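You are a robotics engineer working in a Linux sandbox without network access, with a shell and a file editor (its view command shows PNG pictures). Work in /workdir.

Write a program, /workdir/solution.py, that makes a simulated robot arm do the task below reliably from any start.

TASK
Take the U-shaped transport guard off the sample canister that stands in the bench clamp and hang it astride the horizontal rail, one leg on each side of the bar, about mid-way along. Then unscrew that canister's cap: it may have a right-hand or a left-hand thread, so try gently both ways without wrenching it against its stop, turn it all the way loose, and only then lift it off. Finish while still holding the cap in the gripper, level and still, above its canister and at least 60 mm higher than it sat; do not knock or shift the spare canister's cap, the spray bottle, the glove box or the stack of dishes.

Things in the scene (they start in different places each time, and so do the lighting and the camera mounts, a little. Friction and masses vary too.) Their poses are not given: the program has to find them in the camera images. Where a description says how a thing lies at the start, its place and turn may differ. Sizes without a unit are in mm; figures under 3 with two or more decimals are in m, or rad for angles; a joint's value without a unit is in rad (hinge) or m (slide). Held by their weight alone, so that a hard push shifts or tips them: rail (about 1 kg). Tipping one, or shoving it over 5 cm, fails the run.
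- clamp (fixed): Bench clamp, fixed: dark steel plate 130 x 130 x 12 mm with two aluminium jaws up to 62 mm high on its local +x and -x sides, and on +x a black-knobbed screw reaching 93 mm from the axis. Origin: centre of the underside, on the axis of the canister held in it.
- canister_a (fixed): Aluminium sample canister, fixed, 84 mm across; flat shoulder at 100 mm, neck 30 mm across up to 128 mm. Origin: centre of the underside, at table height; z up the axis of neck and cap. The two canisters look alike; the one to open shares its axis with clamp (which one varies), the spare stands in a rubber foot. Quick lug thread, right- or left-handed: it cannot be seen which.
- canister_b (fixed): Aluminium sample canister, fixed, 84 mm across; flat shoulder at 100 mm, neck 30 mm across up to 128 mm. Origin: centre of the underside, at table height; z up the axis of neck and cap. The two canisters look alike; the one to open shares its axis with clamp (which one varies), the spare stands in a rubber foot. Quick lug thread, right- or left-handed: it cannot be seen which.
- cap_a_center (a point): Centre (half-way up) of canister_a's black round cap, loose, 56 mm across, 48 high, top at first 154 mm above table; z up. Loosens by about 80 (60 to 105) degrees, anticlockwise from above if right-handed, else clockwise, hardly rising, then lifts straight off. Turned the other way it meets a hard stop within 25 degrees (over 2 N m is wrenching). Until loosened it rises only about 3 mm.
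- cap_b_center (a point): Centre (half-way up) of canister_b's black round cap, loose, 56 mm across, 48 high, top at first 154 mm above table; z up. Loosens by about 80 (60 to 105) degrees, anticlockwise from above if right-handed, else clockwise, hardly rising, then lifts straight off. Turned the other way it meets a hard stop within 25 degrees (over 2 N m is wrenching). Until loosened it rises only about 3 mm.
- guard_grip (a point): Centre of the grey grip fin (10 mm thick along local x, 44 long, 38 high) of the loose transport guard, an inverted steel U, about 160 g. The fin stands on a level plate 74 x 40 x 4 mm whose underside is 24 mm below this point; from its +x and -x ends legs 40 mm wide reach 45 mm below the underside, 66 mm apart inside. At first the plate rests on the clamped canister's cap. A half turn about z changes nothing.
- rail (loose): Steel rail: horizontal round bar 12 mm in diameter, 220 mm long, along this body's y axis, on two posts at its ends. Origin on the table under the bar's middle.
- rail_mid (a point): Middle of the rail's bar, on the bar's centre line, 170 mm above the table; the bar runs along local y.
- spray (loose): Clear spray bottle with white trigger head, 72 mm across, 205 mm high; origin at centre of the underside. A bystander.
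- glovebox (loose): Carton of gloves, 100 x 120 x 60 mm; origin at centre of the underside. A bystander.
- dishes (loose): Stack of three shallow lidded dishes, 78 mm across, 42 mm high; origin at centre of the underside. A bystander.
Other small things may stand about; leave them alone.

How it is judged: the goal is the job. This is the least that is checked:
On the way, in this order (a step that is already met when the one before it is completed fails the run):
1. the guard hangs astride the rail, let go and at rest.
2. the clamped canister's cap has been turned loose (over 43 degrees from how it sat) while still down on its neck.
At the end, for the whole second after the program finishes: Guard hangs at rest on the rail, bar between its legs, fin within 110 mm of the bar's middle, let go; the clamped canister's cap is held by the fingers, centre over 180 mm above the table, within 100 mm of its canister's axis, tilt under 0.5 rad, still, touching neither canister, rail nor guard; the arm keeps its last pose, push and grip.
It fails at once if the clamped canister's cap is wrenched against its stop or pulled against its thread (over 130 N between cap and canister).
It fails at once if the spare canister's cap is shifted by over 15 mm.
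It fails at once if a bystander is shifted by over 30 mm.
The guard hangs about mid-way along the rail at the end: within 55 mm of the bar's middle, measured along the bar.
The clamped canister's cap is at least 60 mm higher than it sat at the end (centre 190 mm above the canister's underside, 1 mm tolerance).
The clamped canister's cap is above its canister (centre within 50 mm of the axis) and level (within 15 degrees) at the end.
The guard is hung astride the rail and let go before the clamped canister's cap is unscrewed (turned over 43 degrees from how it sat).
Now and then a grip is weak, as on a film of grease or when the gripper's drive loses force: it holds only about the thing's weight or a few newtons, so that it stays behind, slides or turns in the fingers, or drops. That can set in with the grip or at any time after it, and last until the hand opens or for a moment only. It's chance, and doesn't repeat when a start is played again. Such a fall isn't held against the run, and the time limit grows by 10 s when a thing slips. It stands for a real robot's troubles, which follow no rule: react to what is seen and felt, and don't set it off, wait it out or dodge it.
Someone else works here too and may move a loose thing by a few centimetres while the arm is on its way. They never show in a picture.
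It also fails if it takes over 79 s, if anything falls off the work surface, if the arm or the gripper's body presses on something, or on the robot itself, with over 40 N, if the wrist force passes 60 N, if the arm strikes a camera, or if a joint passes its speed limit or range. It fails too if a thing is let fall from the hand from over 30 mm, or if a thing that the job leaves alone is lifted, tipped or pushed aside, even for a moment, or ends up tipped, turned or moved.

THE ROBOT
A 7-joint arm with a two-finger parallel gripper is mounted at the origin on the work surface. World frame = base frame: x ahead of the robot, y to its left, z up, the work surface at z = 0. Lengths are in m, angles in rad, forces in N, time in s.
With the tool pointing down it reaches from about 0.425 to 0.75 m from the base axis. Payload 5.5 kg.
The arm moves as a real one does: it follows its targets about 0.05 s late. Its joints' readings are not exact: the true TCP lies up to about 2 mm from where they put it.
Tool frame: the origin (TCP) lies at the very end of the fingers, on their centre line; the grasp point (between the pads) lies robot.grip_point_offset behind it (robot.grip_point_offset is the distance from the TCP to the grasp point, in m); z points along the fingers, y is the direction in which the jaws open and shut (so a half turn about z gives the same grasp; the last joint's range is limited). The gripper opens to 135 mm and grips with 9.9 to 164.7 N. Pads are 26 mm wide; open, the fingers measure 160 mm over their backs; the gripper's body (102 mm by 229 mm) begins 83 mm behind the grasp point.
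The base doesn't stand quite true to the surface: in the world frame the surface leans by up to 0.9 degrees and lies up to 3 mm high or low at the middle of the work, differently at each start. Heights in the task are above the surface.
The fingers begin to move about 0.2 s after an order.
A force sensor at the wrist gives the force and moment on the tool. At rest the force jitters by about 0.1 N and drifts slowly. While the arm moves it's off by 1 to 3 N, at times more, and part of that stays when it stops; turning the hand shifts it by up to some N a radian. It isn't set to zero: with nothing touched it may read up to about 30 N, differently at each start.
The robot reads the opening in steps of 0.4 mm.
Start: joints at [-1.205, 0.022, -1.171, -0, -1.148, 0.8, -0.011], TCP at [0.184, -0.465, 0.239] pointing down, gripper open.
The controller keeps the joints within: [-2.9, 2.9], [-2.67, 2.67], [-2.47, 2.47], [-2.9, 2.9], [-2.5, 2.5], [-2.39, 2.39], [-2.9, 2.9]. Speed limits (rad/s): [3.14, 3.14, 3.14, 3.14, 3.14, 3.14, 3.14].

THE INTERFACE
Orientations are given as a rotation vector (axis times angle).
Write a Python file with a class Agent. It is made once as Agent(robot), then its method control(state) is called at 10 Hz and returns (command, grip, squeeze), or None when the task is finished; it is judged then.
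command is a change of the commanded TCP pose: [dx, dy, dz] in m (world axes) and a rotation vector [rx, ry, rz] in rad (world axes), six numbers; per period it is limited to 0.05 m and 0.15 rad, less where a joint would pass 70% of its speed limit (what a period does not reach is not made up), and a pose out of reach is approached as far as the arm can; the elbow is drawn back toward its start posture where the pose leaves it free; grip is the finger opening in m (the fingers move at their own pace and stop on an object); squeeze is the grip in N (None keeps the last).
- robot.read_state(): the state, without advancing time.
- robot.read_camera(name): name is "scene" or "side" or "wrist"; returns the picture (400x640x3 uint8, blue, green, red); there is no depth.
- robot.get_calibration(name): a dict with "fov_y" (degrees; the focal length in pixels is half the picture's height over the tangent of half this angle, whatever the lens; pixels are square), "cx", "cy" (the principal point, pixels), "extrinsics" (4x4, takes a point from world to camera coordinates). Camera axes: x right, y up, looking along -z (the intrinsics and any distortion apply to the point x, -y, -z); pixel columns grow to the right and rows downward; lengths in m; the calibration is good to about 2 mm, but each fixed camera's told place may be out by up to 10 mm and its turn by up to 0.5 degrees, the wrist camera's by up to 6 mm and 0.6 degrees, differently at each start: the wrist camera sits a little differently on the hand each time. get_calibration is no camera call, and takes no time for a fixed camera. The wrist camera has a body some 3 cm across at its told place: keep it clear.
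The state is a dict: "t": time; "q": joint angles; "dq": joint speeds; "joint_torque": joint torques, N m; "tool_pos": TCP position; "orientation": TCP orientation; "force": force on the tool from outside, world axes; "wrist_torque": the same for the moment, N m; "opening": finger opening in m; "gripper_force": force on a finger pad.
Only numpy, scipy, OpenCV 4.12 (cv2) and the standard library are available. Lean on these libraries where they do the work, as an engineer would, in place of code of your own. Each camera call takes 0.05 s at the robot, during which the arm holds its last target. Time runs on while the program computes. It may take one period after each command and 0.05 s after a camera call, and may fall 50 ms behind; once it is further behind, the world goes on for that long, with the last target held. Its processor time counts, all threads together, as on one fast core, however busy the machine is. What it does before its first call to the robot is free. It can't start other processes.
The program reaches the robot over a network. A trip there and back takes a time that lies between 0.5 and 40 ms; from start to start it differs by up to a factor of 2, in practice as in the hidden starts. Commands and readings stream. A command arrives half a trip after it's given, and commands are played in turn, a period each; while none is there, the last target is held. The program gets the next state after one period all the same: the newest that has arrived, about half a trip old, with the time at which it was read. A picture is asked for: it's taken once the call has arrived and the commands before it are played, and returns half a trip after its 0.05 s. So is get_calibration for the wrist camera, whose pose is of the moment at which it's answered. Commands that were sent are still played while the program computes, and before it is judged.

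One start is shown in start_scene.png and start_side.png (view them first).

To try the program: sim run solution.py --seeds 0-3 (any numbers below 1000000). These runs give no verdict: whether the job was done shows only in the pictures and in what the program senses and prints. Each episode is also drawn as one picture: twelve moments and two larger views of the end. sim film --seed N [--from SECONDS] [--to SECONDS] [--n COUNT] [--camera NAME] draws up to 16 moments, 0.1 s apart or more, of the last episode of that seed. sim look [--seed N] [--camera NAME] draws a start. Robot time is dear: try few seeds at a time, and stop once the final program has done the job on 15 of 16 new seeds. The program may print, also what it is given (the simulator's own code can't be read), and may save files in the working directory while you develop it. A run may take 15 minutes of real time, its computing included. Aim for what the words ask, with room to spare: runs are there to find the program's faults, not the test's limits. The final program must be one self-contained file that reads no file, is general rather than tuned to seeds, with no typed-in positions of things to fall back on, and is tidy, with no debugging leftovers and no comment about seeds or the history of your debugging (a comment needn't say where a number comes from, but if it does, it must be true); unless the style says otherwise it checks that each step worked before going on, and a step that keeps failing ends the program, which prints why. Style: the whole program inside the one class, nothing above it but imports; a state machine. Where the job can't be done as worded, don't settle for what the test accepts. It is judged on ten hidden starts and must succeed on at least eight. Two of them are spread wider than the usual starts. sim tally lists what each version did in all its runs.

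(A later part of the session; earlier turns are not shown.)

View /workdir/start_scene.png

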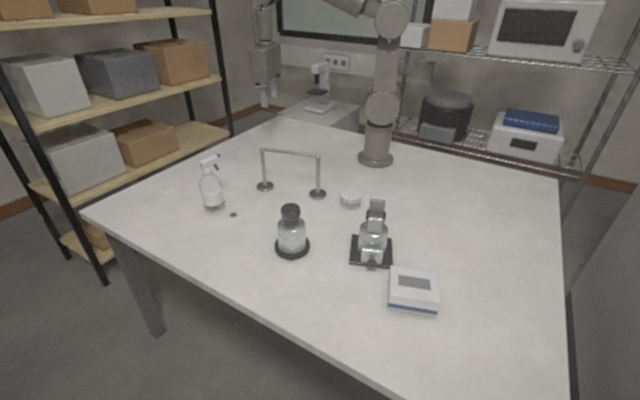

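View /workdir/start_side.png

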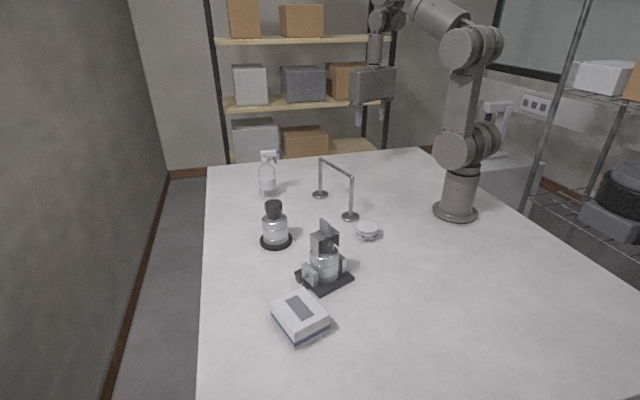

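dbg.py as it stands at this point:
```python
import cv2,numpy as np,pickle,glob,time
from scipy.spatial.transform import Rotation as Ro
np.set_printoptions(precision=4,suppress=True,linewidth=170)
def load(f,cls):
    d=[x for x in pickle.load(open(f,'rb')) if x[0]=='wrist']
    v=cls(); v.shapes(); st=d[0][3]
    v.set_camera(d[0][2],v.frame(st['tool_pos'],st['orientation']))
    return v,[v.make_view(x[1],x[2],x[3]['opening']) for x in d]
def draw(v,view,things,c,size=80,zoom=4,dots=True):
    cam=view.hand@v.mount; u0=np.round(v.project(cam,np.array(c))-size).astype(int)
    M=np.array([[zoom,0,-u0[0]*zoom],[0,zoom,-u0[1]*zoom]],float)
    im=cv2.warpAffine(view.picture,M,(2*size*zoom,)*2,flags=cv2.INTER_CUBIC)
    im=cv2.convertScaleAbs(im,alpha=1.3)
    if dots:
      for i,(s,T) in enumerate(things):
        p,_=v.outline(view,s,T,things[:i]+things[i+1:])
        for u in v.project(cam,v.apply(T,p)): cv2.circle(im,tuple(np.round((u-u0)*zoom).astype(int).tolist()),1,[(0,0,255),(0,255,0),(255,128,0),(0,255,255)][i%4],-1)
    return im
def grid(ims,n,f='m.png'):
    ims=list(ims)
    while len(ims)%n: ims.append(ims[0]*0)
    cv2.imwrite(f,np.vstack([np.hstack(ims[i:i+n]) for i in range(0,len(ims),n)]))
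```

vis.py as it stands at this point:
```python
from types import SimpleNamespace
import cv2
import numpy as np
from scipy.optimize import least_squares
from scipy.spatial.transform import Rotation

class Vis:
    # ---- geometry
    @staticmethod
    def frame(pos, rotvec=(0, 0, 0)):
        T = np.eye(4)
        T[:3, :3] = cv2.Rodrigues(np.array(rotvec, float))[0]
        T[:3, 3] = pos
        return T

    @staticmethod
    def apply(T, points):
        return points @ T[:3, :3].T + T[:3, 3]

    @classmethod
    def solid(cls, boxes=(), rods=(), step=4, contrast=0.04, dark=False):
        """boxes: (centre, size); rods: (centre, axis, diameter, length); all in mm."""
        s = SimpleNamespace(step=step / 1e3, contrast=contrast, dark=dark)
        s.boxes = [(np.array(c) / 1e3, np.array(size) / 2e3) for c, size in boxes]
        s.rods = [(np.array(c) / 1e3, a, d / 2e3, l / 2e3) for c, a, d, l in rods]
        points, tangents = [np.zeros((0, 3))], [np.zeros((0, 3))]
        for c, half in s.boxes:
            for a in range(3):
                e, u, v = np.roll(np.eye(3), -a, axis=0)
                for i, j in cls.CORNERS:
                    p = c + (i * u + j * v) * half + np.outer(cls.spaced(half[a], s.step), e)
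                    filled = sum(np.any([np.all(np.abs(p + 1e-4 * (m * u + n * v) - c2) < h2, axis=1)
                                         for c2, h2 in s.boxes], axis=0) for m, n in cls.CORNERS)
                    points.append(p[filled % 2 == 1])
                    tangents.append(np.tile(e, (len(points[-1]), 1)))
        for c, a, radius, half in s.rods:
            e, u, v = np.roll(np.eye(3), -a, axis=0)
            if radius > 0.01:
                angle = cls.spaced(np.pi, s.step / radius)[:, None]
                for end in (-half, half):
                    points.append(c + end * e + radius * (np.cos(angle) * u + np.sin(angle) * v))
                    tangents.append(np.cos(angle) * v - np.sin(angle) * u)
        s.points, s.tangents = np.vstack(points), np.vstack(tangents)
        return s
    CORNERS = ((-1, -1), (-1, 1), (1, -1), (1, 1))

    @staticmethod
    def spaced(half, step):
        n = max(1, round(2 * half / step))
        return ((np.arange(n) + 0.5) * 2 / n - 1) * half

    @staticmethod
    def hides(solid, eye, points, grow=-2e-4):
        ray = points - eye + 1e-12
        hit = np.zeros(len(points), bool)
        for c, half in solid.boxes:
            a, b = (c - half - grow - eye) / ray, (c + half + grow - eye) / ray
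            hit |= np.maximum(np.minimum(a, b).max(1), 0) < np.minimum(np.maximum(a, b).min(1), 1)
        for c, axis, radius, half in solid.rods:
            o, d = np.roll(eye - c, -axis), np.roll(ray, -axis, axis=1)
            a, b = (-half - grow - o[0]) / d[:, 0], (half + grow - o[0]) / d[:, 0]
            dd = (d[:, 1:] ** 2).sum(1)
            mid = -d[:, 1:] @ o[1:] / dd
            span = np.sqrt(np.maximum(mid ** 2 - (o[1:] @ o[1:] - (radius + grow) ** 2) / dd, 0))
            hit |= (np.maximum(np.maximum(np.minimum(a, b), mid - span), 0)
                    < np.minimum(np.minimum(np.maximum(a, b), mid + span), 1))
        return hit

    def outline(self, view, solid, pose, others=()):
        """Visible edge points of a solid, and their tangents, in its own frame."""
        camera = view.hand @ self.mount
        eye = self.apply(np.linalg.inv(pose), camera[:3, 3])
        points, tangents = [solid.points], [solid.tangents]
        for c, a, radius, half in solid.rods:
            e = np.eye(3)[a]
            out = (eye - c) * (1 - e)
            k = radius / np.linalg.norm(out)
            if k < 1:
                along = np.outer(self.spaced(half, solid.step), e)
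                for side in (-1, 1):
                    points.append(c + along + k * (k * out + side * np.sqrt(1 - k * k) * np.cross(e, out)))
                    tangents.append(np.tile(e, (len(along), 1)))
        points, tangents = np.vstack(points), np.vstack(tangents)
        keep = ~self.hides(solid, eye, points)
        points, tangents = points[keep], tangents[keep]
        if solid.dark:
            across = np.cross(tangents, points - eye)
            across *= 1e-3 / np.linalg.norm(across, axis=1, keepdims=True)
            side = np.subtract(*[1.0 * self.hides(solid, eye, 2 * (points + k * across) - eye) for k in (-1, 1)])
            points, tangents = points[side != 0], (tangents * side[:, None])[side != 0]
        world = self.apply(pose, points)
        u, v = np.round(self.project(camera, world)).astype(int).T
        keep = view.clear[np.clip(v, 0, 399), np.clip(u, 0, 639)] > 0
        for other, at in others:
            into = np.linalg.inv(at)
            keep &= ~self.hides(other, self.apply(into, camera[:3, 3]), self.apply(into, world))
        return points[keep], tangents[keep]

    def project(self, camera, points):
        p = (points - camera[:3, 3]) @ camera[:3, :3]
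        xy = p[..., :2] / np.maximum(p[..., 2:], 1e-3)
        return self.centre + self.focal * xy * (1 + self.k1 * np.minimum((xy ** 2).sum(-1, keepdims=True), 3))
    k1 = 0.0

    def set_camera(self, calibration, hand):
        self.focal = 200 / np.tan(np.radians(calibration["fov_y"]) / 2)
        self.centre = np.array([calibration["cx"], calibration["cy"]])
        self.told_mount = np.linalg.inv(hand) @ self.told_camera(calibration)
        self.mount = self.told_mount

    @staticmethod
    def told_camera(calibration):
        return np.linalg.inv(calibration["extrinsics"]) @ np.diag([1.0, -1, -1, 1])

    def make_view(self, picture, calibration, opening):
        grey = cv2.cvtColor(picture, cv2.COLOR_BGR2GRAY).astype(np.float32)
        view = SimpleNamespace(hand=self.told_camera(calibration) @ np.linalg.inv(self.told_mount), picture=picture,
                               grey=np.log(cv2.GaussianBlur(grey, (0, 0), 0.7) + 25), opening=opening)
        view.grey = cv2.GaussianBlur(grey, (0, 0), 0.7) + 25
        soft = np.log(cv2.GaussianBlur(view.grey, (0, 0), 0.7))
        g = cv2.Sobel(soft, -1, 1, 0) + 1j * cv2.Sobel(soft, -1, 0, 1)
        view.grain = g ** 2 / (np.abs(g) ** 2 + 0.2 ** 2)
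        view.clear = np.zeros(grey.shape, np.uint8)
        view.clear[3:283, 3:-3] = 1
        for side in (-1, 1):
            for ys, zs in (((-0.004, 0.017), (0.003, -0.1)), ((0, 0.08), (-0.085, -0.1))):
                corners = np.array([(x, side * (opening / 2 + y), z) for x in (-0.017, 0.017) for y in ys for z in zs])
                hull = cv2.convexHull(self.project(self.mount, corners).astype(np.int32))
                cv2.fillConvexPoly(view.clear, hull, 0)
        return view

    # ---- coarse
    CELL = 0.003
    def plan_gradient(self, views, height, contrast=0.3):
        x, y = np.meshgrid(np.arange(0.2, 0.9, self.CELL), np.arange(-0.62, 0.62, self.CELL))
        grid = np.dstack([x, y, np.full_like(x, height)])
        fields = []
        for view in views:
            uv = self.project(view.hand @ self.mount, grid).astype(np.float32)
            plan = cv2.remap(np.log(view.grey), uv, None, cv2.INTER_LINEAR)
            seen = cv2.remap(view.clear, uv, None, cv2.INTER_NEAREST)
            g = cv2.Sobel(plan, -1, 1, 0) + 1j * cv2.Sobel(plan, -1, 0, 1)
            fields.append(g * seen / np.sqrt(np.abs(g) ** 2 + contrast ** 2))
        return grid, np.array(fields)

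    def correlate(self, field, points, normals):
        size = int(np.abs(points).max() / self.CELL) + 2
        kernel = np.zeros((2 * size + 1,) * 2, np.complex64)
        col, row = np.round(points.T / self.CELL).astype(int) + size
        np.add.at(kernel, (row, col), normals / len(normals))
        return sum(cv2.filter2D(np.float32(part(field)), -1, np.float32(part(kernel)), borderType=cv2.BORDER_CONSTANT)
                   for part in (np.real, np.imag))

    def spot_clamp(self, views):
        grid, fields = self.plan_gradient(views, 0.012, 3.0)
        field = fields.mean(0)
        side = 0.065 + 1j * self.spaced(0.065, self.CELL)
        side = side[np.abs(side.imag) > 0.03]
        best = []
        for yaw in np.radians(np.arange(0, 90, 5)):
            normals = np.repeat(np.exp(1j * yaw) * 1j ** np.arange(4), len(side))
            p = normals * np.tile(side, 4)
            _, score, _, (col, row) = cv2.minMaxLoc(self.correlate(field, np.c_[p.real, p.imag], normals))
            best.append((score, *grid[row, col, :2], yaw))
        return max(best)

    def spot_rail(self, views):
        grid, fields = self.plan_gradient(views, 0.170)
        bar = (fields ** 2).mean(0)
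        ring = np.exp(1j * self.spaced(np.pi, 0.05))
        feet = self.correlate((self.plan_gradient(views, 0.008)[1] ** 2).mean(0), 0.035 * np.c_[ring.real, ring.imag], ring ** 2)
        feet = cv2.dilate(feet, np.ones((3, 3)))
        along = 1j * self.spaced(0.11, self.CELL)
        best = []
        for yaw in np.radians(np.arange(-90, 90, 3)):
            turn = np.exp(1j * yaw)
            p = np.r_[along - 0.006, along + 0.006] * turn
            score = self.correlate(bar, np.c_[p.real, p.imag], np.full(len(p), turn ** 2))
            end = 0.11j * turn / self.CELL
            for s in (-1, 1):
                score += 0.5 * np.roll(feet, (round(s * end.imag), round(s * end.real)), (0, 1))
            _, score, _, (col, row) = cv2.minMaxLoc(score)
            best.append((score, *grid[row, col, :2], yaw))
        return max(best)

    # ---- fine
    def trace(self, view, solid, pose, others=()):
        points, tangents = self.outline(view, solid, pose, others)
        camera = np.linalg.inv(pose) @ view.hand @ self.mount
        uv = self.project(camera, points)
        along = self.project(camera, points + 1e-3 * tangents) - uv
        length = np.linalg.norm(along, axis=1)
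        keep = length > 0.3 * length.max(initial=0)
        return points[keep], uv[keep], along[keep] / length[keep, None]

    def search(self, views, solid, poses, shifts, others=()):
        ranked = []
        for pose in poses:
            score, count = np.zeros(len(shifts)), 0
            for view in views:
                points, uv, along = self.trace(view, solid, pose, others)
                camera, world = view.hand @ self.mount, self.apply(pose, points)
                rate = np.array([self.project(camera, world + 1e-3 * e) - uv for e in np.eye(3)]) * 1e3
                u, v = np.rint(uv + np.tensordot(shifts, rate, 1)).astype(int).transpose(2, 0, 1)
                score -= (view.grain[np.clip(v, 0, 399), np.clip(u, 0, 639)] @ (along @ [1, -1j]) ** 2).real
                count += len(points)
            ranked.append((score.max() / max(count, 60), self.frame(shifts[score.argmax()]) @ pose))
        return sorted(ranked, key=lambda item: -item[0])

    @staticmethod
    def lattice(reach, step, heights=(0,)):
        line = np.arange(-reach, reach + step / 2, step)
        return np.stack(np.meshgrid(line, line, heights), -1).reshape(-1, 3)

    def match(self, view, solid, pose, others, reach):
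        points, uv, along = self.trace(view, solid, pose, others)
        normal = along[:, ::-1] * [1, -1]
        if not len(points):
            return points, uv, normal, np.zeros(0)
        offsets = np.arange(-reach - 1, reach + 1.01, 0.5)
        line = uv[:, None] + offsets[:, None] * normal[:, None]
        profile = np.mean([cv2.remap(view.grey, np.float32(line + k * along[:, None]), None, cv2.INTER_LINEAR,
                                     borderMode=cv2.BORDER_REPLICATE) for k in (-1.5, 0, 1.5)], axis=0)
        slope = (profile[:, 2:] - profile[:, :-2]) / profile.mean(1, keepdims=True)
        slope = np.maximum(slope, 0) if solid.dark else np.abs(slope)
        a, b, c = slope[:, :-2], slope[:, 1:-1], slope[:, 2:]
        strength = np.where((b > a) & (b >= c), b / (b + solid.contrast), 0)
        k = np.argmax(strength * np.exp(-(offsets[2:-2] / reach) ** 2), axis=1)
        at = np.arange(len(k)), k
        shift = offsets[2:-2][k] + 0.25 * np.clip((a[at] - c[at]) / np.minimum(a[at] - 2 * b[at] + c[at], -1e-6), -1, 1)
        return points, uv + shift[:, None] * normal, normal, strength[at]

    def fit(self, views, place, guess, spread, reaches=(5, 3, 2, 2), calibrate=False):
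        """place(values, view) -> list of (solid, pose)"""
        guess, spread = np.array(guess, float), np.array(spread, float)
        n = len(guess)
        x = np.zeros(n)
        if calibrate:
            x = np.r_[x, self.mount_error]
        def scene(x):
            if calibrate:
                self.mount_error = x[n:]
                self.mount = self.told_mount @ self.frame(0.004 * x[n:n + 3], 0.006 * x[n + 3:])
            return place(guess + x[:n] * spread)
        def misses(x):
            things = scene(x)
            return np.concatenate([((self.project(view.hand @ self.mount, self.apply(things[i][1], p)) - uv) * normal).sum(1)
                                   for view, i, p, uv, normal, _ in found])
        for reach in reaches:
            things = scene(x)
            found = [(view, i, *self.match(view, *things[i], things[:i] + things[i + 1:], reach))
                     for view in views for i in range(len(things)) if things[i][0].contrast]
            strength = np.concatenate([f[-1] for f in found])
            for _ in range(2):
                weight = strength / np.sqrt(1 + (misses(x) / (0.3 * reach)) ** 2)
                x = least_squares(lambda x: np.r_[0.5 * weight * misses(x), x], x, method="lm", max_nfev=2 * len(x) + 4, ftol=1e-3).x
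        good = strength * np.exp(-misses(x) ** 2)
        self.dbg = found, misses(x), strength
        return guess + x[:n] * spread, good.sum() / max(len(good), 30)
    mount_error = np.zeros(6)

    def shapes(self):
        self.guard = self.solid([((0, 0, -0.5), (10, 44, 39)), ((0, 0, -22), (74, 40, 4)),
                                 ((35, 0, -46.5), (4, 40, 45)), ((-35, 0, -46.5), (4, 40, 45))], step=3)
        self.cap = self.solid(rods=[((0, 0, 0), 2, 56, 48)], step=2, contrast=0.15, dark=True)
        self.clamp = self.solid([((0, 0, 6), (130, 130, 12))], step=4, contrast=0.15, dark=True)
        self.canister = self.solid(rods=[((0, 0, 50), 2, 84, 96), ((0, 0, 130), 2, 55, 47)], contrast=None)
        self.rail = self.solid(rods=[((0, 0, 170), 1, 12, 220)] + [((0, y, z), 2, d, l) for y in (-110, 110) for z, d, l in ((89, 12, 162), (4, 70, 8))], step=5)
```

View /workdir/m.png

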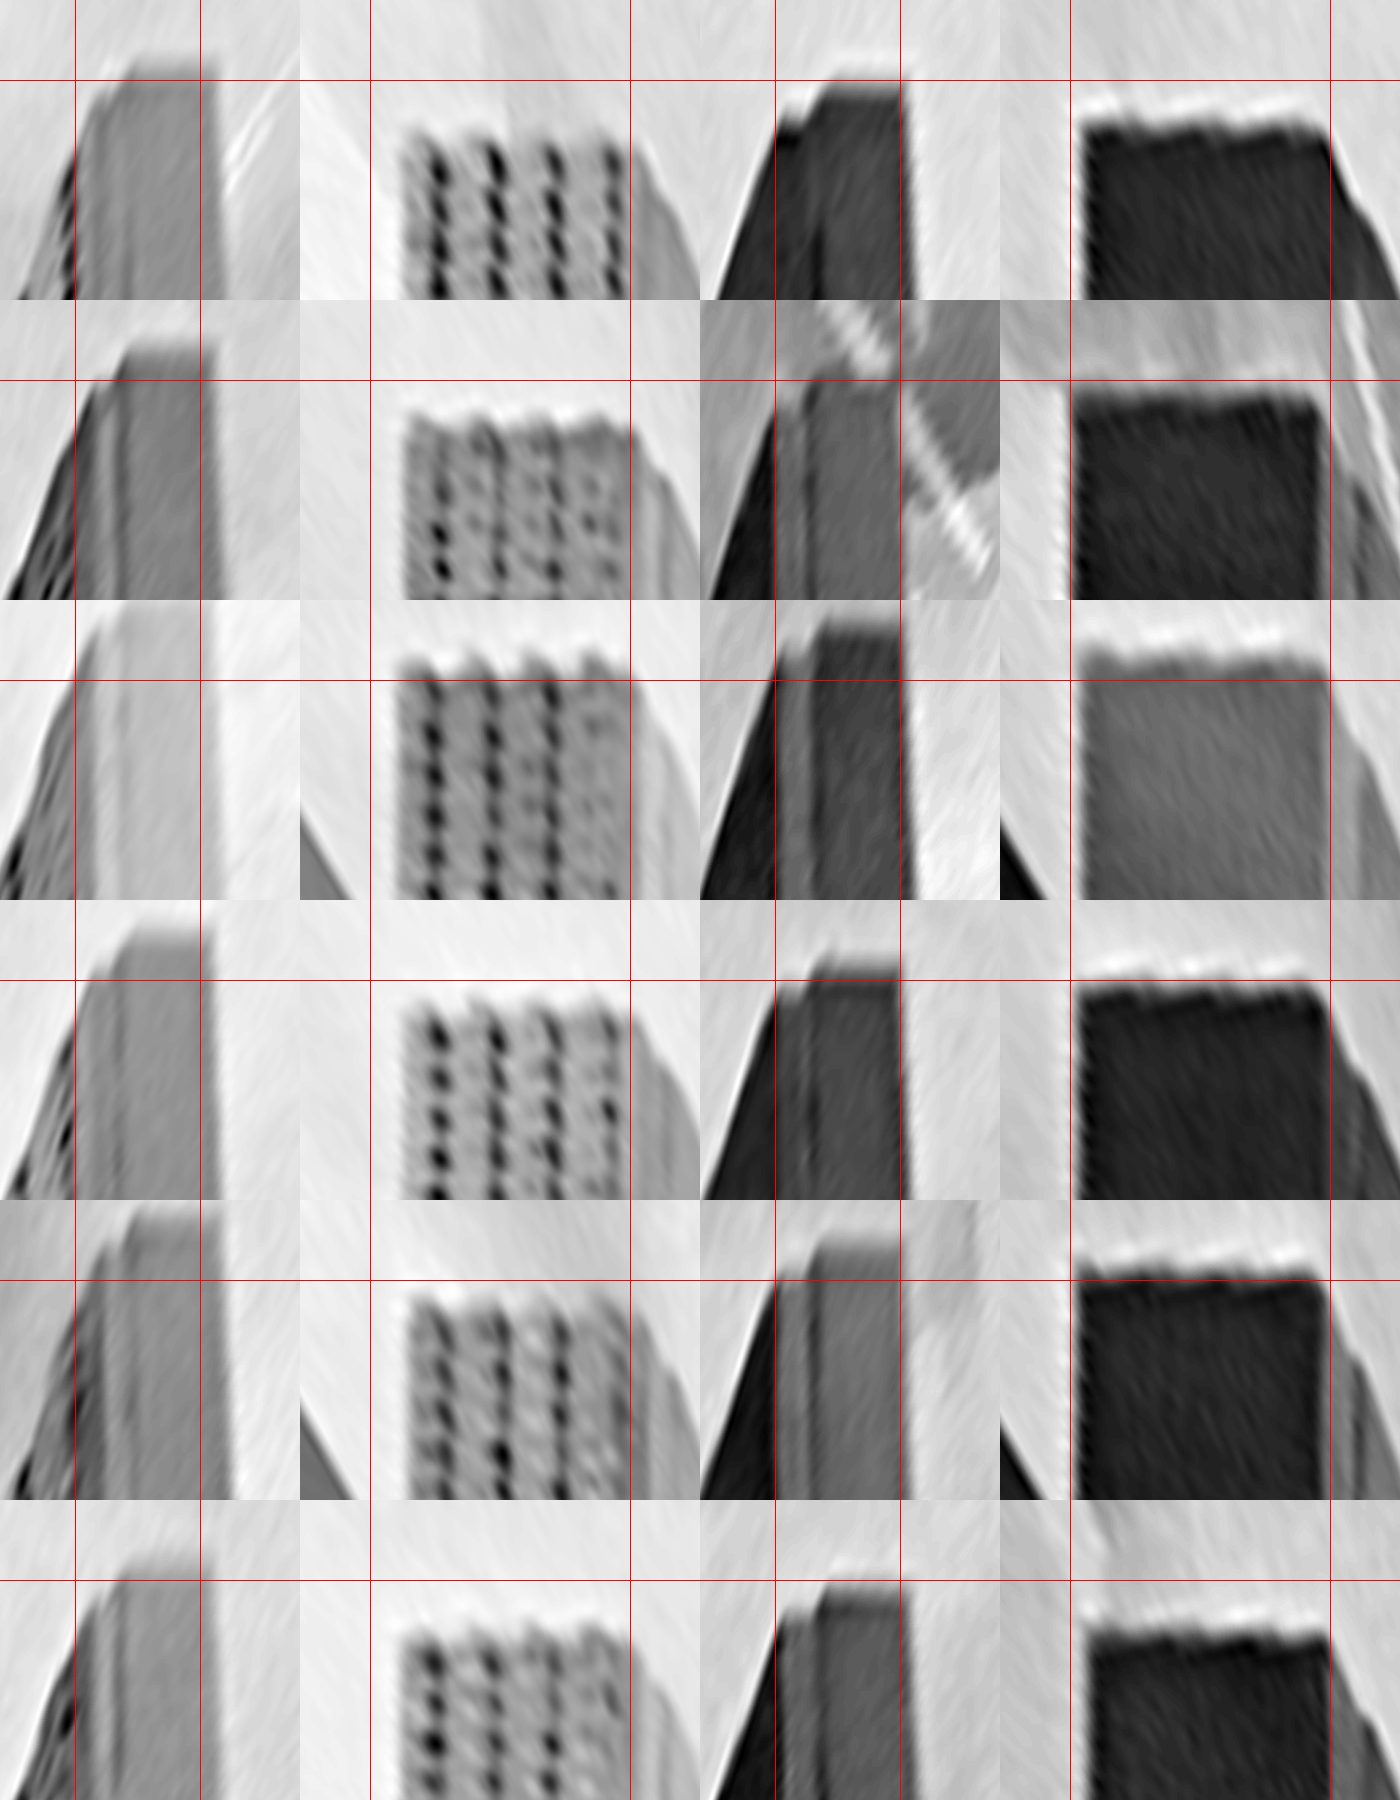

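```bash
cd /workdir; python3 - <<'E'
s=open('vis.py').read()
s=s.replace("def solid(cls, boxes=(), rods=(), step=4,","def solid(cls, boxes=(), rods=(), lines=(), step=4,")
s=s.replace("""        s.points, s.tangents =""","""        for a, b in np.array(lines) / 1e3:
            half = np.linalg.norm(b - a) / 2
            e = (b - a) / (2 * half)
            points.append((a + b) / 2 + np.outer(cls.spaced(half, s.step), e))
            tangents.append(np.tile(e, (len(points[-1]), 1)))
        s.points, s.tangents =""")
s=s.replace("""            return place(guess + x[:n] * spread)""","""            return place(guess + x[:n] * spread) + [(self.fingers, np.eye(4))]""")
s=s.replace("""            things = scene(x)
            found =""","""            things = scene(x)[:-1]
            found =""")
s=s.replace("""            strength = np.concatenate([f[-1] for f in found])""","""            if calibrate:
                found += 3 * [(self.own_view, -1, *self.match(self.own_view, self.fingers, np.eye(4), (), min(reach, 3)))]
            strength = np.concatenate([f[-1] for f in found])""")
s=s.replace("""    def shapes(self):
""","""    def sight_fingers(self, views):
        picture = np.median([view.picture for view in views], axis=0).astype(np.uint8)
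        self.own_view = self.digest(picture, np.eye(4))
        score, pose = self.search([self.own_view], self.fingers, [np.eye(4)], self.lattice(0.011, 0.0005, np.arange(-8, 9, 2) / 1e3))[0]
        self.mount_error = np.r_[-pose[:3, 3] @ self.told_mount[:3, :3] / 0.004, 0, 0, 0]
        self.fit([], lambda p: [], [], [], (2, 2), True)
        return score

    FINGERS = [((13, 72.5, 0), (13, 79, 0)), ((13, -72.5, 0), (13, -79.5, 0)),
               ((13, 79.7, -2), (13, 84.5, -60)), ((13, -80.5, -2), (13, -85.3, -60)),
               ((-10, 67.5, -1.5), (10, 67.5, -1.5)), ((-9, -68.3, -1.5), (10, -68.3, -1.5)),
               ((-12, 67.5, -4), (-12, 67.5, -34)), ((-11.5, -68.8, -4), (-11.5, -68.8, -34))]
    def shapes(self):
        self.fingers = self.solid(lines=self.FINGERS, step=1.5)
""")
a=s.index("    def make_view");b=s.index("        for side in (-1, 1):\n            for ys")
s=s[:a]+'''    @staticmethod
    def digest(picture, hand):
        grey = cv2.GaussianBlur(np.float32(cv2.cvtColor(picture, cv2.COLOR_BGR2GRAY)), (0, 0), 0.7) + 25
        soft = np.log(cv2.GaussianBlur(grey, (0, 0), 0.7))
        g = cv2.Sobel(soft, -1, 1, 0) + 1j * cv2.Sobel(soft, -1, 0, 1)
        return SimpleNamespace(picture=picture, hand=hand, grey=grey, grain=g ** 2 / (np.abs(g) ** 2 + 0.2 ** 2),
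                               clear=np.ones(grey.shape, np.uint8))

    def make_view(self, picture, calibration, opening):
        view = self.digest(picture, self.told_camera(calibration) @ np.linalg.inv(self.told_mount))
        view.clear[:] = 0
        view.clear[3:283, 3:-3] = 1
'''+s[b:]
open('vis.py','w').write(s)
E
cat > t5.py <<'E'
from dbg import *; from vis import Vis
F=np.array(Vis.FINGERS,float)
D=[]
for f in sorted(glob.glob('data/b*')):
    v,A=load(f,Vis); D.append((v,A,v.spot_clamp(A[1:3])))
def run(v,A,c,idx):
    v.mount=v.told_mount
    s=v.sight_fingers(A[:3]); m0=v.mount_error.copy(); B=[A[i] for i in idx]
    pc=lambda p:[(v.clamp,v.frame(p[:3],(0,0,p[3]))),(v.canister,v.frame(p[:3]))]
    p,q=v.fit(B,pc,[c[1],c[2],0,c[3]],[.01,.01,.005,.1],reaches=(8,5,3,2),calibrate=True)
    T=v.search(B[2:],v.guard,[v.frame(p[:3]+[0,0,.178],(0,0,y)) for y in np.radians(np.arange(-90,90,3))],v.lattice(.012,.0015,(-.004,0,.004)))[0][1]
    p,q=v.fit(B,lambda p:pc(p)+[(v.guard,v.frame(p[4:7],(0,0,p[7])))],np.r_[p,T[:3,3],np.arctan2(T[1,0],T[0,0])],[.01,.01,.005,.1]*2,reaches=(3,2,2,2),calibrate=True)
    return s,m0,p,q
for it in range(4):
    R=[]
    for v,A,c in D:
        v.fingers=v.solid(lines=F,step=1.5)
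        s,m0,p,q=run(v,A,c,[1,2,3,4,5])
        if it in(0,3): print(round(s,2),m0,v.mount_error,p[4:],round(q,2))
        r=[]
        for L in F:
            pts,uv,n,st=v.match(v.own_view,v.solid(lines=[L],step=1),np.eye(4),(),2)
            e=((uv-v.project(v.mount,pts))*n).sum(1); t=np.linspace(0,1,len(e))
            k=np.polyfit(t,e,1,w=st) if len(e)>15 else [0,np.median(e)]
            ax=0 if abs(L[0,1]-L[1,1])>5 and L[0,2]==0 else 1
            J=[((v.project(v.mount,(P+np.eye(3)[ax])/1e3)-v.project(v.mount,P/1e3))*n[0]).sum() for P in L]
            d=np.zeros((2,3)); d[:,ax]=np.array([k[1],k[0]+k[1]])/J; r.append(d)
        R.append(r)
    F+=np.median(R,0); print('sd',np.std(R,0).sum(-1).ravel().round(2))
print(F.round(1).tolist())
for v,A,c in D:
    for idx in ([1,2,3,4],[1,2,3,5],[1,2,4],[1,2,5]): s,m0,p,q=run(v,A,c,idx); print(idx,p[4:],v.mount_error)
grid([draw(v,v.own_view,[(v.fingers,np.eye(4))],[0,s*.075,-.02],size=50,zoom=4) for v,A,c in D for s in(-1,1)],4)
E
OMP_NUM_THREADS=1 python3 t5.py
```

View /workdir/m.png

```text
0.85 [-0.3465 -0.9216  0.4574 -1.1735  0.0229  0.5981] [-0.3889 -0.6581  0.4715 -0.2273  0.2875  0.9749] [0.4492 0.182  0.1727 0.087 ] 0.49
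0.71 [ 0.595  -1.3784 -0.0489 -0.5334  0.2884  0.2828] [ 0.7076 -1.1671 -0.0337 -0.1907  0.1322  1.5623] [ 0.4825 -0.2559  0.1763 -0.0125] 0.44
0.66 [-0.3636 -0.1279 -1.15   -0.7933  0.0338  0.9505] [-0.2089  0.092  -1.1803 -0.1105 -0.2441  1.6923] [ 0.5231  0.1629  0.1796 -0.2509] 0.47
0.83 [-0.6226 -1.7611 -0.5739 -0.7537 -0.0806  0.014 ] [-0.326  -1.6798 -0.5804 -0.5341 -0.9657  0.001 ] [0.471  0.2711 0.1757 0.0531] 0.49
0.65 [-0.667   0.2822 -0.3621 -1.2659 -0.1863 -0.0454] [-0.7465  0.456  -0.3855 -0.7574  0.0315  0.1915] [ 0.5486 -0.2502  0.1709 -0.8146] 0.47
0.81 [-0.6345 -1.0049  0.9308 -0.6179 -0.3095  0.7071] [-0.6939 -0.825   0.9324 -0.017   0.0156  1.3354] [ 0.4291  0.1246  0.18   -0.3456] 0.48
sd [0.42 0.42 0.17 0.17 0.04 0.15 0.22 0.31 0.06 0.08 0.24 0.51 0.09 0.16 0.18 0.19]
sd [0.37 0.37 0.15 0.15 0.12 0.07 0.13 0.11 0.09 0.07 0.25 0.54 0.06 0.07 0.52 0.1 ]
sd [0.38 0.38 0.08 0.08 0.12 0.06 0.14 0.11 0.09 0.07 0.24 0.54 0.08 0.05 0.52 0.11]
0.91 [-0.3681 -0.5858  0.5083  0.0756  0.1991  0.9667] [-0.3581 -0.6439  0.531  -0.1426  0.2207  1.0828] [0.4492 0.182  0.1725 0.0862] 0.56
0.77 [ 0.5779 -1.0963 -0.0645  0.282   0.3675  0.801 ] [ 0.7703 -1.2048 -0.0409 -0.2138  0.0322  1.4865] [ 0.4825 -0.2559  0.1761 -0.0118] 0.49
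0.72 [-0.4298  0.0435 -1.1765 -0.0778  0.2227  1.3159] [-0.2298  0.0292 -1.1792 -0.1648 -0.219   1.7431] [ 0.523   0.1629  0.1793 -0.2518] 0.51
0.92 [-0.4931 -1.5481 -0.5814 -0.0735 -0.4442 -0.1206] [-0.2951 -1.6478 -0.543  -0.4352 -1.0124  0.0201] [0.471  0.2711 0.1754 0.0531] 0.56
0.72 [-0.6539  0.6281 -0.4538 -0.2717 -0.3016 -0.1151] [-0.7256  0.5345 -0.3896 -0.5923 -0.0131  0.0615] [ 0.5485 -0.2502  0.1709 -0.8139] 0.52
0.87 [-0.7463 -0.8335  0.9175  0.0817  0.0818  1.31  ] [-0.704  -0.8745  0.9436 -0.0572  0.0081  1.4505] [ 0.4291  0.1246  0.1798 -0.3451] 0.54
sd [0.37 0.37 0.08 0.08 0.12 0.06 0.14 0.12 0.09 0.07 0.24 0.54 0.1  0.06 0.5  0.09]
[[[13.3, 72.5, 0.0], [13.3, 79.0, 0.0]], [[14.3, -72.5, 0.0], [14.3, -79.5, 0.0]], [[13.0, 80.2, -2.0], [13.0, 82.8, -60.0]], [[13.0, -81.2, -2.0], [13.0, -83.7, -60.0]], [[-10.0, 67.4, -1.5], [10.0, 67.5, -1.5]], [[-9.0, -68.4, -1.5], [10.0, -68.1, -1.5]], [[-12.0, 68.0, -4.0], [-12.0, 68.1, -34.0]], [[-11.5, -69.4, -4.0], [-11.5, -69.3, -34.0]]]
[1, 2, 3, 4] [0.4492 0.182  0.1721 0.088 ] [-0.3108 -0.6264  0.539  -0.068   0.1001  1.1488]
[1, 2, 3, 5] [0.4493 0.182  0.1721 0.0848] [-0.3226 -0.6305  0.5371 -0.0883  0.128   1.1168]
[1, 2, 4] [0.4493 0.1818 0.1724 0.0868] [-0.2679 -0.6098  0.5384  0.0022 -0.0022  1.2406]
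[1, 2, 5] [0.4493 0.1822 0.1721 0.0836] [-0.371  -0.6101  0.5374  0.0041  0.2956  1.1494]
[1, 2, 3, 4] [ 0.4826 -0.2558  0.1759 -0.0119] [ 0.7389 -1.1994 -0.0471 -0.1978  0.1254  1.4681]
[1, 2, 3, 5] [ 0.4825 -0.2557  0.1763 -0.0075] [ 0.7237 -1.1964 -0.049  -0.1743  0.165   1.4531]
[1, 2, 4] [ 0.4825 -0.2562  0.1763 -0.009 ] [ 0.7585 -1.1656 -0.0515 -0.0449  0.0348  1.391 ]
[1, 2, 5] [ 0.4826 -0.256   0.1761 -0.0037] [ 0.6839 -1.188  -0.0635 -0.1364  0.2895  1.4131]
[1, 2, 3, 4] [ 0.5229  0.1627  0.179  -0.2545] [-0.2144  0.0425 -1.1765 -0.1005 -0.2551  1.7661]
[1, 2, 3, 5] [ 0.5232  0.163   0.1785 -0.2465] [-0.2462  0.0118 -1.1706 -0.2177 -0.1575  1.7649]
[1, 2, 4] [ 0.5229  0.1629  0.1788 -0.2585] [-0.1974  0.0405 -1.1746 -0.0998 -0.3141  1.7679]
[1, 2, 5] [ 0.5229  0.1634  0.181  -0.2451] [-0.3377  0.0269 -1.2004 -0.1677  0.0933  1.6935]
[1, 2, 3, 4] [0.4707 0.2714 0.1743 0.0531] [-0.2656 -1.6315 -0.5478 -0.3816 -1.0895  0.0539]
[1, 2, 3, 5] [0.4711 0.2712 0.1752 0.0468] [-0.27   -1.6111 -0.5539 -0.3018 -1.0508  0.1125]
[1, 2, 4] [0.4707 0.2717 0.1735 0.0514] [-0.2024 -1.6035 -0.5572 -0.2808 -1.2478  0.1584]
[1, 2, 5] [0.4707 0.2714 0.1756 0.0454] [-0.3027 -1.5621 -0.5713 -0.1192 -0.9564  0.1056]
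[1, 2, 3, 4] [ 0.5482 -0.2504  0.172  -0.82  ] [-0.6875  0.5195 -0.3687 -0.6282 -0.0968  0.1259]
[1, 2, 3, 5] [ 0.5487 -0.2501  0.1714 -0.811 ] [-0.7375  0.5085 -0.3626 -0.6596  0.0565  0.0884]
[1, 2, 4] [ 0.5481 -0.2512  0.1736 -0.8217] [-0.586   0.5498 -0.3871 -0.5209 -0.3664  0.2393]
[1, 2, 5] [ 0.5487 -0.2499  0.1721 -0.8061] [-0.7363  0.5076 -0.3786 -0.6727  0.0325  0.0387]
[1, 2, 3, 4] [ 0.4291  0.1244  0.1802 -0.3486] [-0.6738 -0.8625  0.9418 -0.0068 -0.0718  1.4842]
[1, 2, 3, 5] [ 0.4293  0.1246  0.1797 -0.3401] [-0.6721 -0.886   0.9491 -0.1028 -0.0608  1.5167]
[1, 2, 4] [ 0.4291  0.1243  0.1801 -0.3466] [-0.6277 -0.8622  0.9477  0.0038 -0.1925  1.5595]
[1, 2, 5] [ 0.4294  0.1247  0.1794 -0.3411] [-0.7025 -0.8628  0.9458 -0.0069  0.0394  1.5224]
```

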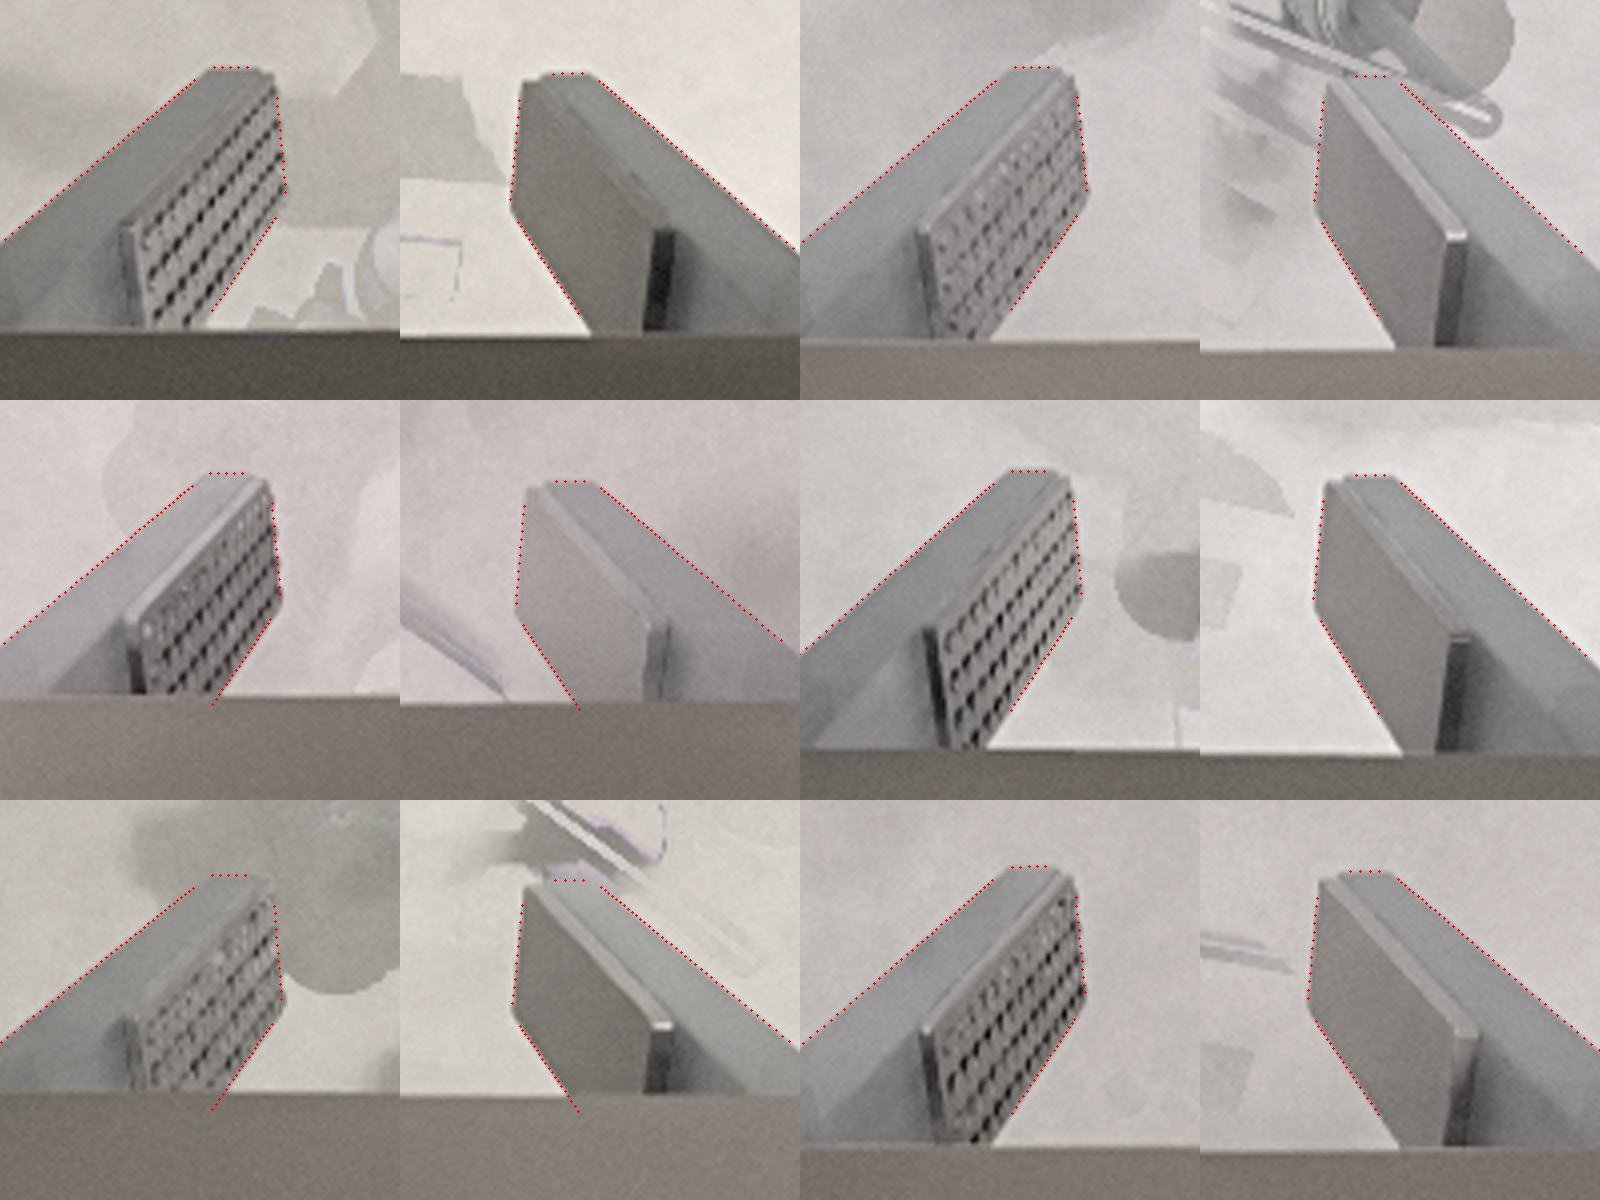

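```bash
cd /workdir; cat > head.py <<'E'
from collections import Counter
from types import SimpleNamespace

import cv2
import numpy as np
from scipy.optimize import least_squares
from scipy.spatial.transform import Rotation


class Agent:
    OPEN = 0.135
    TRAVEL = 0.275
    def __init__(self, robot):
        self.robot = robot
        self.shapes()
        self.grip, self.squeeze = self.OPEN, 40.0
        self.visits = Counter()
        self.machine = self.run()

    def control(self, state):
        self.state = state
        return next(self.machine, None)

    def run(self):
        name = "survey"
        while name:
            self.visits[name] += 1
            self.note(name)
            if self.visits[name] > 3: return
            name = yield from getattr(self, name)()

    def note(self, *a): pass

    def survey(self):
        self.pose = self.measured()
        self.set_camera(self.robot.get_calibration("wrist"), self.frame(self.state["tool_pos"], self.state["orientation"]))
        views = [self.look()]
        for bearing in (-0.35, 0.35):
            yield from self.move([0.56 * np.cos(bearing), 0.56 * np.sin(bearing), 0.43, bearing + np.pi, 0])
            views.append(self.look())
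        s = self.sight_fingers(views)
        self.overview = views[1:]
        c = self.spot_clamp(self.overview)
        r = self.spot_rail(self.overview)
        self.clamp_at = np.array([c[1], c[2], 0, c[3]])
        self.rail_at = np.array([r[1], r[2], 0, r[3]])
        self.clamp_at, q = self.fit(self.overview, self.clamp_scene, self.clamp_at, [.01, .01, .005, .1], (6, 4, 2), True)
        self.note(s, c, r, self.clamp_at, q)
        return "find_guard"

    def clamp_scene(self, p):
        return [(self.clamp, self.upright(p[:4])), (self.canister, self.upright(p[:4]))]

    def find_guard(self):
        x, y, z, _ = self.clamp_at
        yield from self.move([x, y, z + 0.27, np.arctan2(y, x) + np.pi, 0])
        views = [self.look()]
        poses = [self.upright([x, y, z + 0.178, yaw]) for yaw in np.radians(np.arange(-90, 90, 3))]
        score, pose = self.search(views, self.guard, poses, self.lattice(0.018, 0.0015, (-0.004, 0, 0.004)))[0]
        at = np.r_[pose[:3, 3], np.arctan2(pose[1, 0], pose[0, 0])]
        self.note(score, at)
        self.grip = 0.06
        yield from self.move([*at[:2], at[2] + 0.045, self.hand_yaw(at, at[3] + np.pi / 2), 0])
        views.append(self.look())
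        p, q = self.fit(self.overview + views, lambda p: self.clamp_scene(p) + [(self.guard, self.upright(p[4:]))],
                        np.r_[self.clamp_at, at], [.01, .01, .005, .1] * 2, (4, 3, 2, 2), True)
        self.clamp_at, self.guard_at = p[:4], p[4:]
        self.note(p, q, self.mount_error)
        self.rail_at, q = self.fit(self.overview, lambda p: [(self.rail, self.upright(p))], self.rail_at, [.01, .01, .005, .1])
        self.note(self.rail_at, q)
        return "grip_guard"

    def grip_guard(self):
        x, y, z, yaw = self.guard_at
        yaw = self.pose[3] + self.wrap(yaw + np.pi / 2 - self.pose[3])
        yield from self.move([x, y, z - 0.014, yaw, 0], speed=0.08, exact=True)
        self.look()
        yield from self.close(40)
        self.note(self.state["opening"])
        yield from self.move([x, y, self.TRAVEL, yaw, 0], speed=0.15)
        self.look()
        return "hang_guard"

    def hang_guard(self):
        x, y, z, yaw = self.rail_at
        yield from self.move([x, y, self.TRAVEL, self.hand_yaw(self.rail_at, yaw + np.pi / 2), 0])
        for height in (0.245, 0.195):
            view = self.look()
            held = [(self.guard, view.hand @ self.frame([0, 0, -0.014], [np.pi / 2 ** .5] * 2 + [0]))]
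            poses = [self.upright(self.rail_at + [0, 0, 0, a]) for a in np.radians(np.arange(-20, 21, 2))]
            score, pose = self.search([view], self.rail, poses, self.lattice(0.06, 0.002), held)[0]
            at = np.r_[pose[:3, 3], np.arctan2(pose[1, 0], pose[0, 0])]
            self.rail_at, q = self.fit([view], lambda p: [(self.rail, self.upright(p))] + held, at, [.01, .01, .002, .1], (3, 2, 2))
            self.note(score, at, self.rail_at, q)
            x, y, z, yaw = self.rail_at
            yaw = self.pose[3] + self.wrap(yaw + np.pi / 2 - self.pose[3])
            yield from self.move([x, y, z + height, yaw, 0], speed=0.1, exact=True)
        zero = self.state["force"]
        while self.state["force"][2] - zero[2] < 4 and self.pose[2] > z + 0.175:
            yield self.command(self.pose - [0, 0, 0.001, 0, 0])
        self.note("touch", self.state["tool_pos"][2] - z)
        yield from self.wait(3)
        self.grip = 0.06
        yield from self.wait(8)
        self.look()
        yield from self.move([x, y, self.TRAVEL, yaw, 0], speed=0.15)
        self.look()
        return "find_cap"

    def find_cap(self):
        x, y, z, _ = self.clamp_at
        b = np.arctan2(y, x)
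        self.grip = 0.09
        yield from self.move([x + 0.05 * np.cos(b), y + 0.05 * np.sin(b), self.TRAVEL, b + np.pi, 0])
        views = [self.look()]
        yield from self.move([x, y, z + 0.18, b + np.pi, 0])
        views.append(self.look())
        p, q = self.fit(views, lambda p: [(self.cap, self.frame(p))], [x, y, z + 0.13], [.004, .004, .001], (5, 3, 2))
        self.note(p, q)
        yield from self.move([p[0], p[1], p[2] - 0.006, b + np.pi, 0], speed=0.1, exact=True)
        yield from self.wait(2)
        self.look()
        self.zero, self.zero_torque = self.state["force"], self.state["wrist_torque"]
        yield from self.close(25)
        for _ in range(5):
            yield self.comply(0)
        start = self.pose[3]
        for way in (1, -1):
            self.note("way", way)
            while way * (self.pose[3] - start) < 2.1 and way * (self.zero_torque - self.state["wrist_torque"])[2] < 0.8:
                yield self.comply(way * (0.03 if way * (self.pose[3] - start) < 0.5 else 0.07))
            for _ in range(3):
                yield self.comply(0)
            self.look()
            if way * (self.pose[3] - start) > 0.7:
                break
        self.note("lift")
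        for _ in range(12):
            if self.state["force"][2] - self.zero[2] < -15:
                return
            yield self.command(self.pose + [0, 0, 0.001, 0, 0])
        yield from self.move(self.pose + [0, 0, 0.07, 0, 0], speed=0.08)
        self.look()

    def comply(self, turn):
        load = self.state["force"] - self.zero
        give = 3e-5 * (load - np.clip(load, -2, 2))
        return self.command(self.pose + np.r_[give, turn, 0])

    # ---- motion
    @staticmethod
    def wrap(angle, period=np.pi):
        return (angle + period / 2) % period - period / 2

    def hand_yaw(self, at, yaw):
        home = np.arctan2(at[1], at[0]) + np.pi
        near = self.pose[3] + self.wrap(yaw - self.pose[3])
        return near if abs(near - home) < 2.4 else home + self.wrap(yaw - home)

    def upright(self, p):
        return self.frame(p[:3], (0, 0, p[3]))

    @staticmethod
    def turn_of(pose):
        return Rotation.from_euler("ZYX", [pose[3], pose[4], np.pi])

    def measured(self):
        yaw, pitch, _ = Rotation.from_rotvec(self.state["orientation"]).as_euler("ZYX")
        x, y, z = self.state["tool_pos"]
        home = np.arctan2(y, x) + np.pi
        return np.array([x, y, z, home + self.wrap(yaw - home, 2 * np.pi), pitch])

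    def command(self, pose, trim=0):
        pose = np.array(pose, float)
        step = np.r_[pose[:3] - self.pose[:3] + trim, (self.turn_of(pose) * self.turn_of(self.pose).inv()).as_rotvec()]
        self.pose = pose
        return step, self.grip, self.squeeze

    def wait(self, periods):
        for _ in range(periods):
            yield self.command(self.pose)

    def move(self, goal, speed=0.42, exact=False):
        a, b = (np.r_[np.arctan2(p[1], p[0]), np.hypot(p[0], p[1]), p[2:]] for p in (self.pose, goal))
        d = b - a
        length = np.linalg.norm([d[0] * max(a[1], b[1]), d[1], d[2]])
        angle = max(np.hypot(d[3], d[4]), abs(d[3] - d[0]))
        n = int(max(15 * length / speed, 1.5 * angle / 0.14, 12 * length ** 0.5)) + 1
        for u in np.arange(1, n + 1) / n:
            p = a + d * u * u * (3 - 2 * u)
            yield self.command(np.r_[p[1] * np.cos(p[0]), p[1] * np.sin(p[0]), p[2:]])
        yield from self.wait(2)
        for _ in range(8 if exact else 0):
            error = self.pose[:3] - self.state["tool_pos"]
            if np.abs(error).max() < 0.0004:
                break
            yield self.command(self.pose, 0.4 * error)

    def close(self, squeeze):
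        self.grip, self.squeeze = 0.0, squeeze
        yield from self.wait(3)
        for _ in range(20):
            before = self.state["opening"]
            yield from self.wait(1)
            if abs(self.state["opening"] - before) < 0.0005 and self.state["gripper_force"] > 1:
                break
        yield from self.wait(1)

    def look(self):
        picture = self.robot.read_camera("wrist")
        return self.make_view(picture, self.robot.get_calibration("wrist"), self.state["opening"])

E
python3 - <<'E'
s=open('vis.py').read()
a=s.index("    FINGERS =");b=s.index("    def shapes")
s=s[:a]+'''    FINGERS = (((13.3, 72.5, 0), (13.3, 79, 0)), ((14.3, -72.5, 0), (14.3, -79.5, 0)),
               ((13, 80.2, -2), (13, 82.8, -60)), ((13, -81.2, -2), (13, -83.7, -60)),
               ((-10, 67.4, -1.5), (10, 67.5, -1.5)), ((-9, -68.4, -1.5), (10, -68.1, -1.5)),
               ((-12, 68, -4), (-12, 68.1, -27)), ((-11.5, -69.4, -4), (-11.5, -69.3, -27)))
'''+s[b:]
open('vis.py','w').write(s)
E
cat > tail.py <<'E'


import pickle, os
np.set_printoptions(precision=4, suppress=True, linewidth=170)
class Agent(Agent):
    def __init__(self, robot):
        self.log=[]; self.pics=[]; self.notes=[]; self.tag=None
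        super().__init__(robot)
    def note(self,*a):
        a=[np.array(x,float) if isinstance(x,tuple) else round(float(x),4) if isinstance(x,(float,np.floating)) else x for x in a]
        print('%.1f'%self.state['t'],*a); self.notes.append((self.state['t'],a))
    def make_view(self,picture,calibration,opening):
        self.pics.append(('wrist',picture,calibration,self.state)); return super().make_view(picture,calibration,opening)
    def dump(self):
        keep={k:v for k,v in vars(self).items() if isinstance(v,np.ndarray)}
        pickle.dump(dict(log=self.log,pics=self.pics,notes=self.notes,keep=keep),open('data/r%s.pkl'%self.tag,'wb'))
    def control(self,state):
        if self.tag is None:
            self.tag='%05d'%(abs(state['force'][0])*1e4%1e5); print('tag',self.tag)
        try: r=super().control(state)
        except Exception:
            self.dump(); raise
        self.log.append((state,self.pose.copy(),self.grip))
        if r is None or (state['t']>77 and len(self.log)%20==0): self.dump()
        return r
E
(cat head.py; sed -n '/^class Vis/,$p' vis.py | tail -n +2; cat tail.py) > dev.py; sim run dev.py --seeds 1-2
```

```text
seed 1: ran (38.36 s, 1.51 s of it while the program computed)
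  peaks (forces smoothed over 0.04 s; joint_speed as a share of its limit): {'wrist_N': 27.68, 'joint_speed': 0.44}
  printed:
    tag 10778
    0.0 survey
    4.0 0.7858 [ 0.3293  0.485  -0.26    0.4363] [ 0.9584  0.548   0.295  -0.0524] [ 0.486  -0.261   0.0008  0.4498] 0.5617
    4.0 find_guard
    6.9 0.3386 [ 0.4815 -0.252   0.1788 -0.1047]
    8.7 [ 0.4851 -0.2599  0.0012  0.4511  0.4822 -0.2531  0.1791 -0.0572] 0.4441 [ 0.5273 -1.1846 -0.0383 -0.0888  0.6328  1.0501]
    8.7 [ 0.5461  0.2982  0.002  -0.0475] 0.4165
    8.7 grip_guard
    12.1 0.0098
    13.4 hang_guard
    16.0 0.716 [ 0.5481  0.2982  0.002  -0.0475] [ 0.5477  0.2977  0.002  -0.0501] 0.5235
    17.7 0.7152 [ 0.5477  0.2977  0.002  -0.0501] [ 0.5476  0.2975  0.0021 -0.0509] 0.5063
    20.7 touch 0.1848
    23.0 find_cap
    26.3 [ 0.484  -0.2598  0.1307] 0.3357
    29.8 way 1
    31.2 way -1
    36.6 lift
seed 2: ran (35.22 s, 1.54 s of it while the program computed)
  peaks (forces smoothed over 0.04 s; joint_speed as a share of its limit): {'wrist_N': 12.95, 'joint_speed': 0.43}; upsets: ['rail was moved 19 mm at 15.1 s']
  printed:
    tag 03103
    0.0 survey
    4.0 0.9122 [0.3353 0.473  0.274  1.1345] [ 1.2968  0.491  -0.062  -0.2618] [0.4753 0.2763 0.0015 1.1649] 0.6189
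    4.0 find_guard
    5.8 0.4381 [0.4723 0.2718 0.1755 0.0524]
    7.5 [ 0.4755  0.275  -0.0007  1.1654  0.4712  0.2703  0.1771  0.0451] 0.5785 [-0.1968 -1.6854 -0.5247 -0.558  -1.3985 -0.1565]
    7.5 [ 0.492  -0.0623  0.002  -0.2659] 0.5448
    7.5 grip_guard
    10.2 0.0098
    11.6 hang_guard
    13.2 0.8152 [ 0.492  -0.0663  0.002  -0.2659] [ 0.4914 -0.0669  0.002  -0.267 ] 0.5322
    14.1 0.7956 [ 0.4914 -0.0669  0.002  -0.267 ] [ 0.4912 -0.0669  0.0019 -0.2652] 0.525
    17.1 touch 0.1794
    19.4 find_cap
    22.0 [0.4736 0.2736 0.1291] 0.4256
    24.7 way 1
    25.8 way -1
    30.9 lift
seed 1 drawn, picture: /workdir/pics/film_16_1.png
seed 2 drawn, picture: /workdir/pics/film_16_2.png
2 run
```

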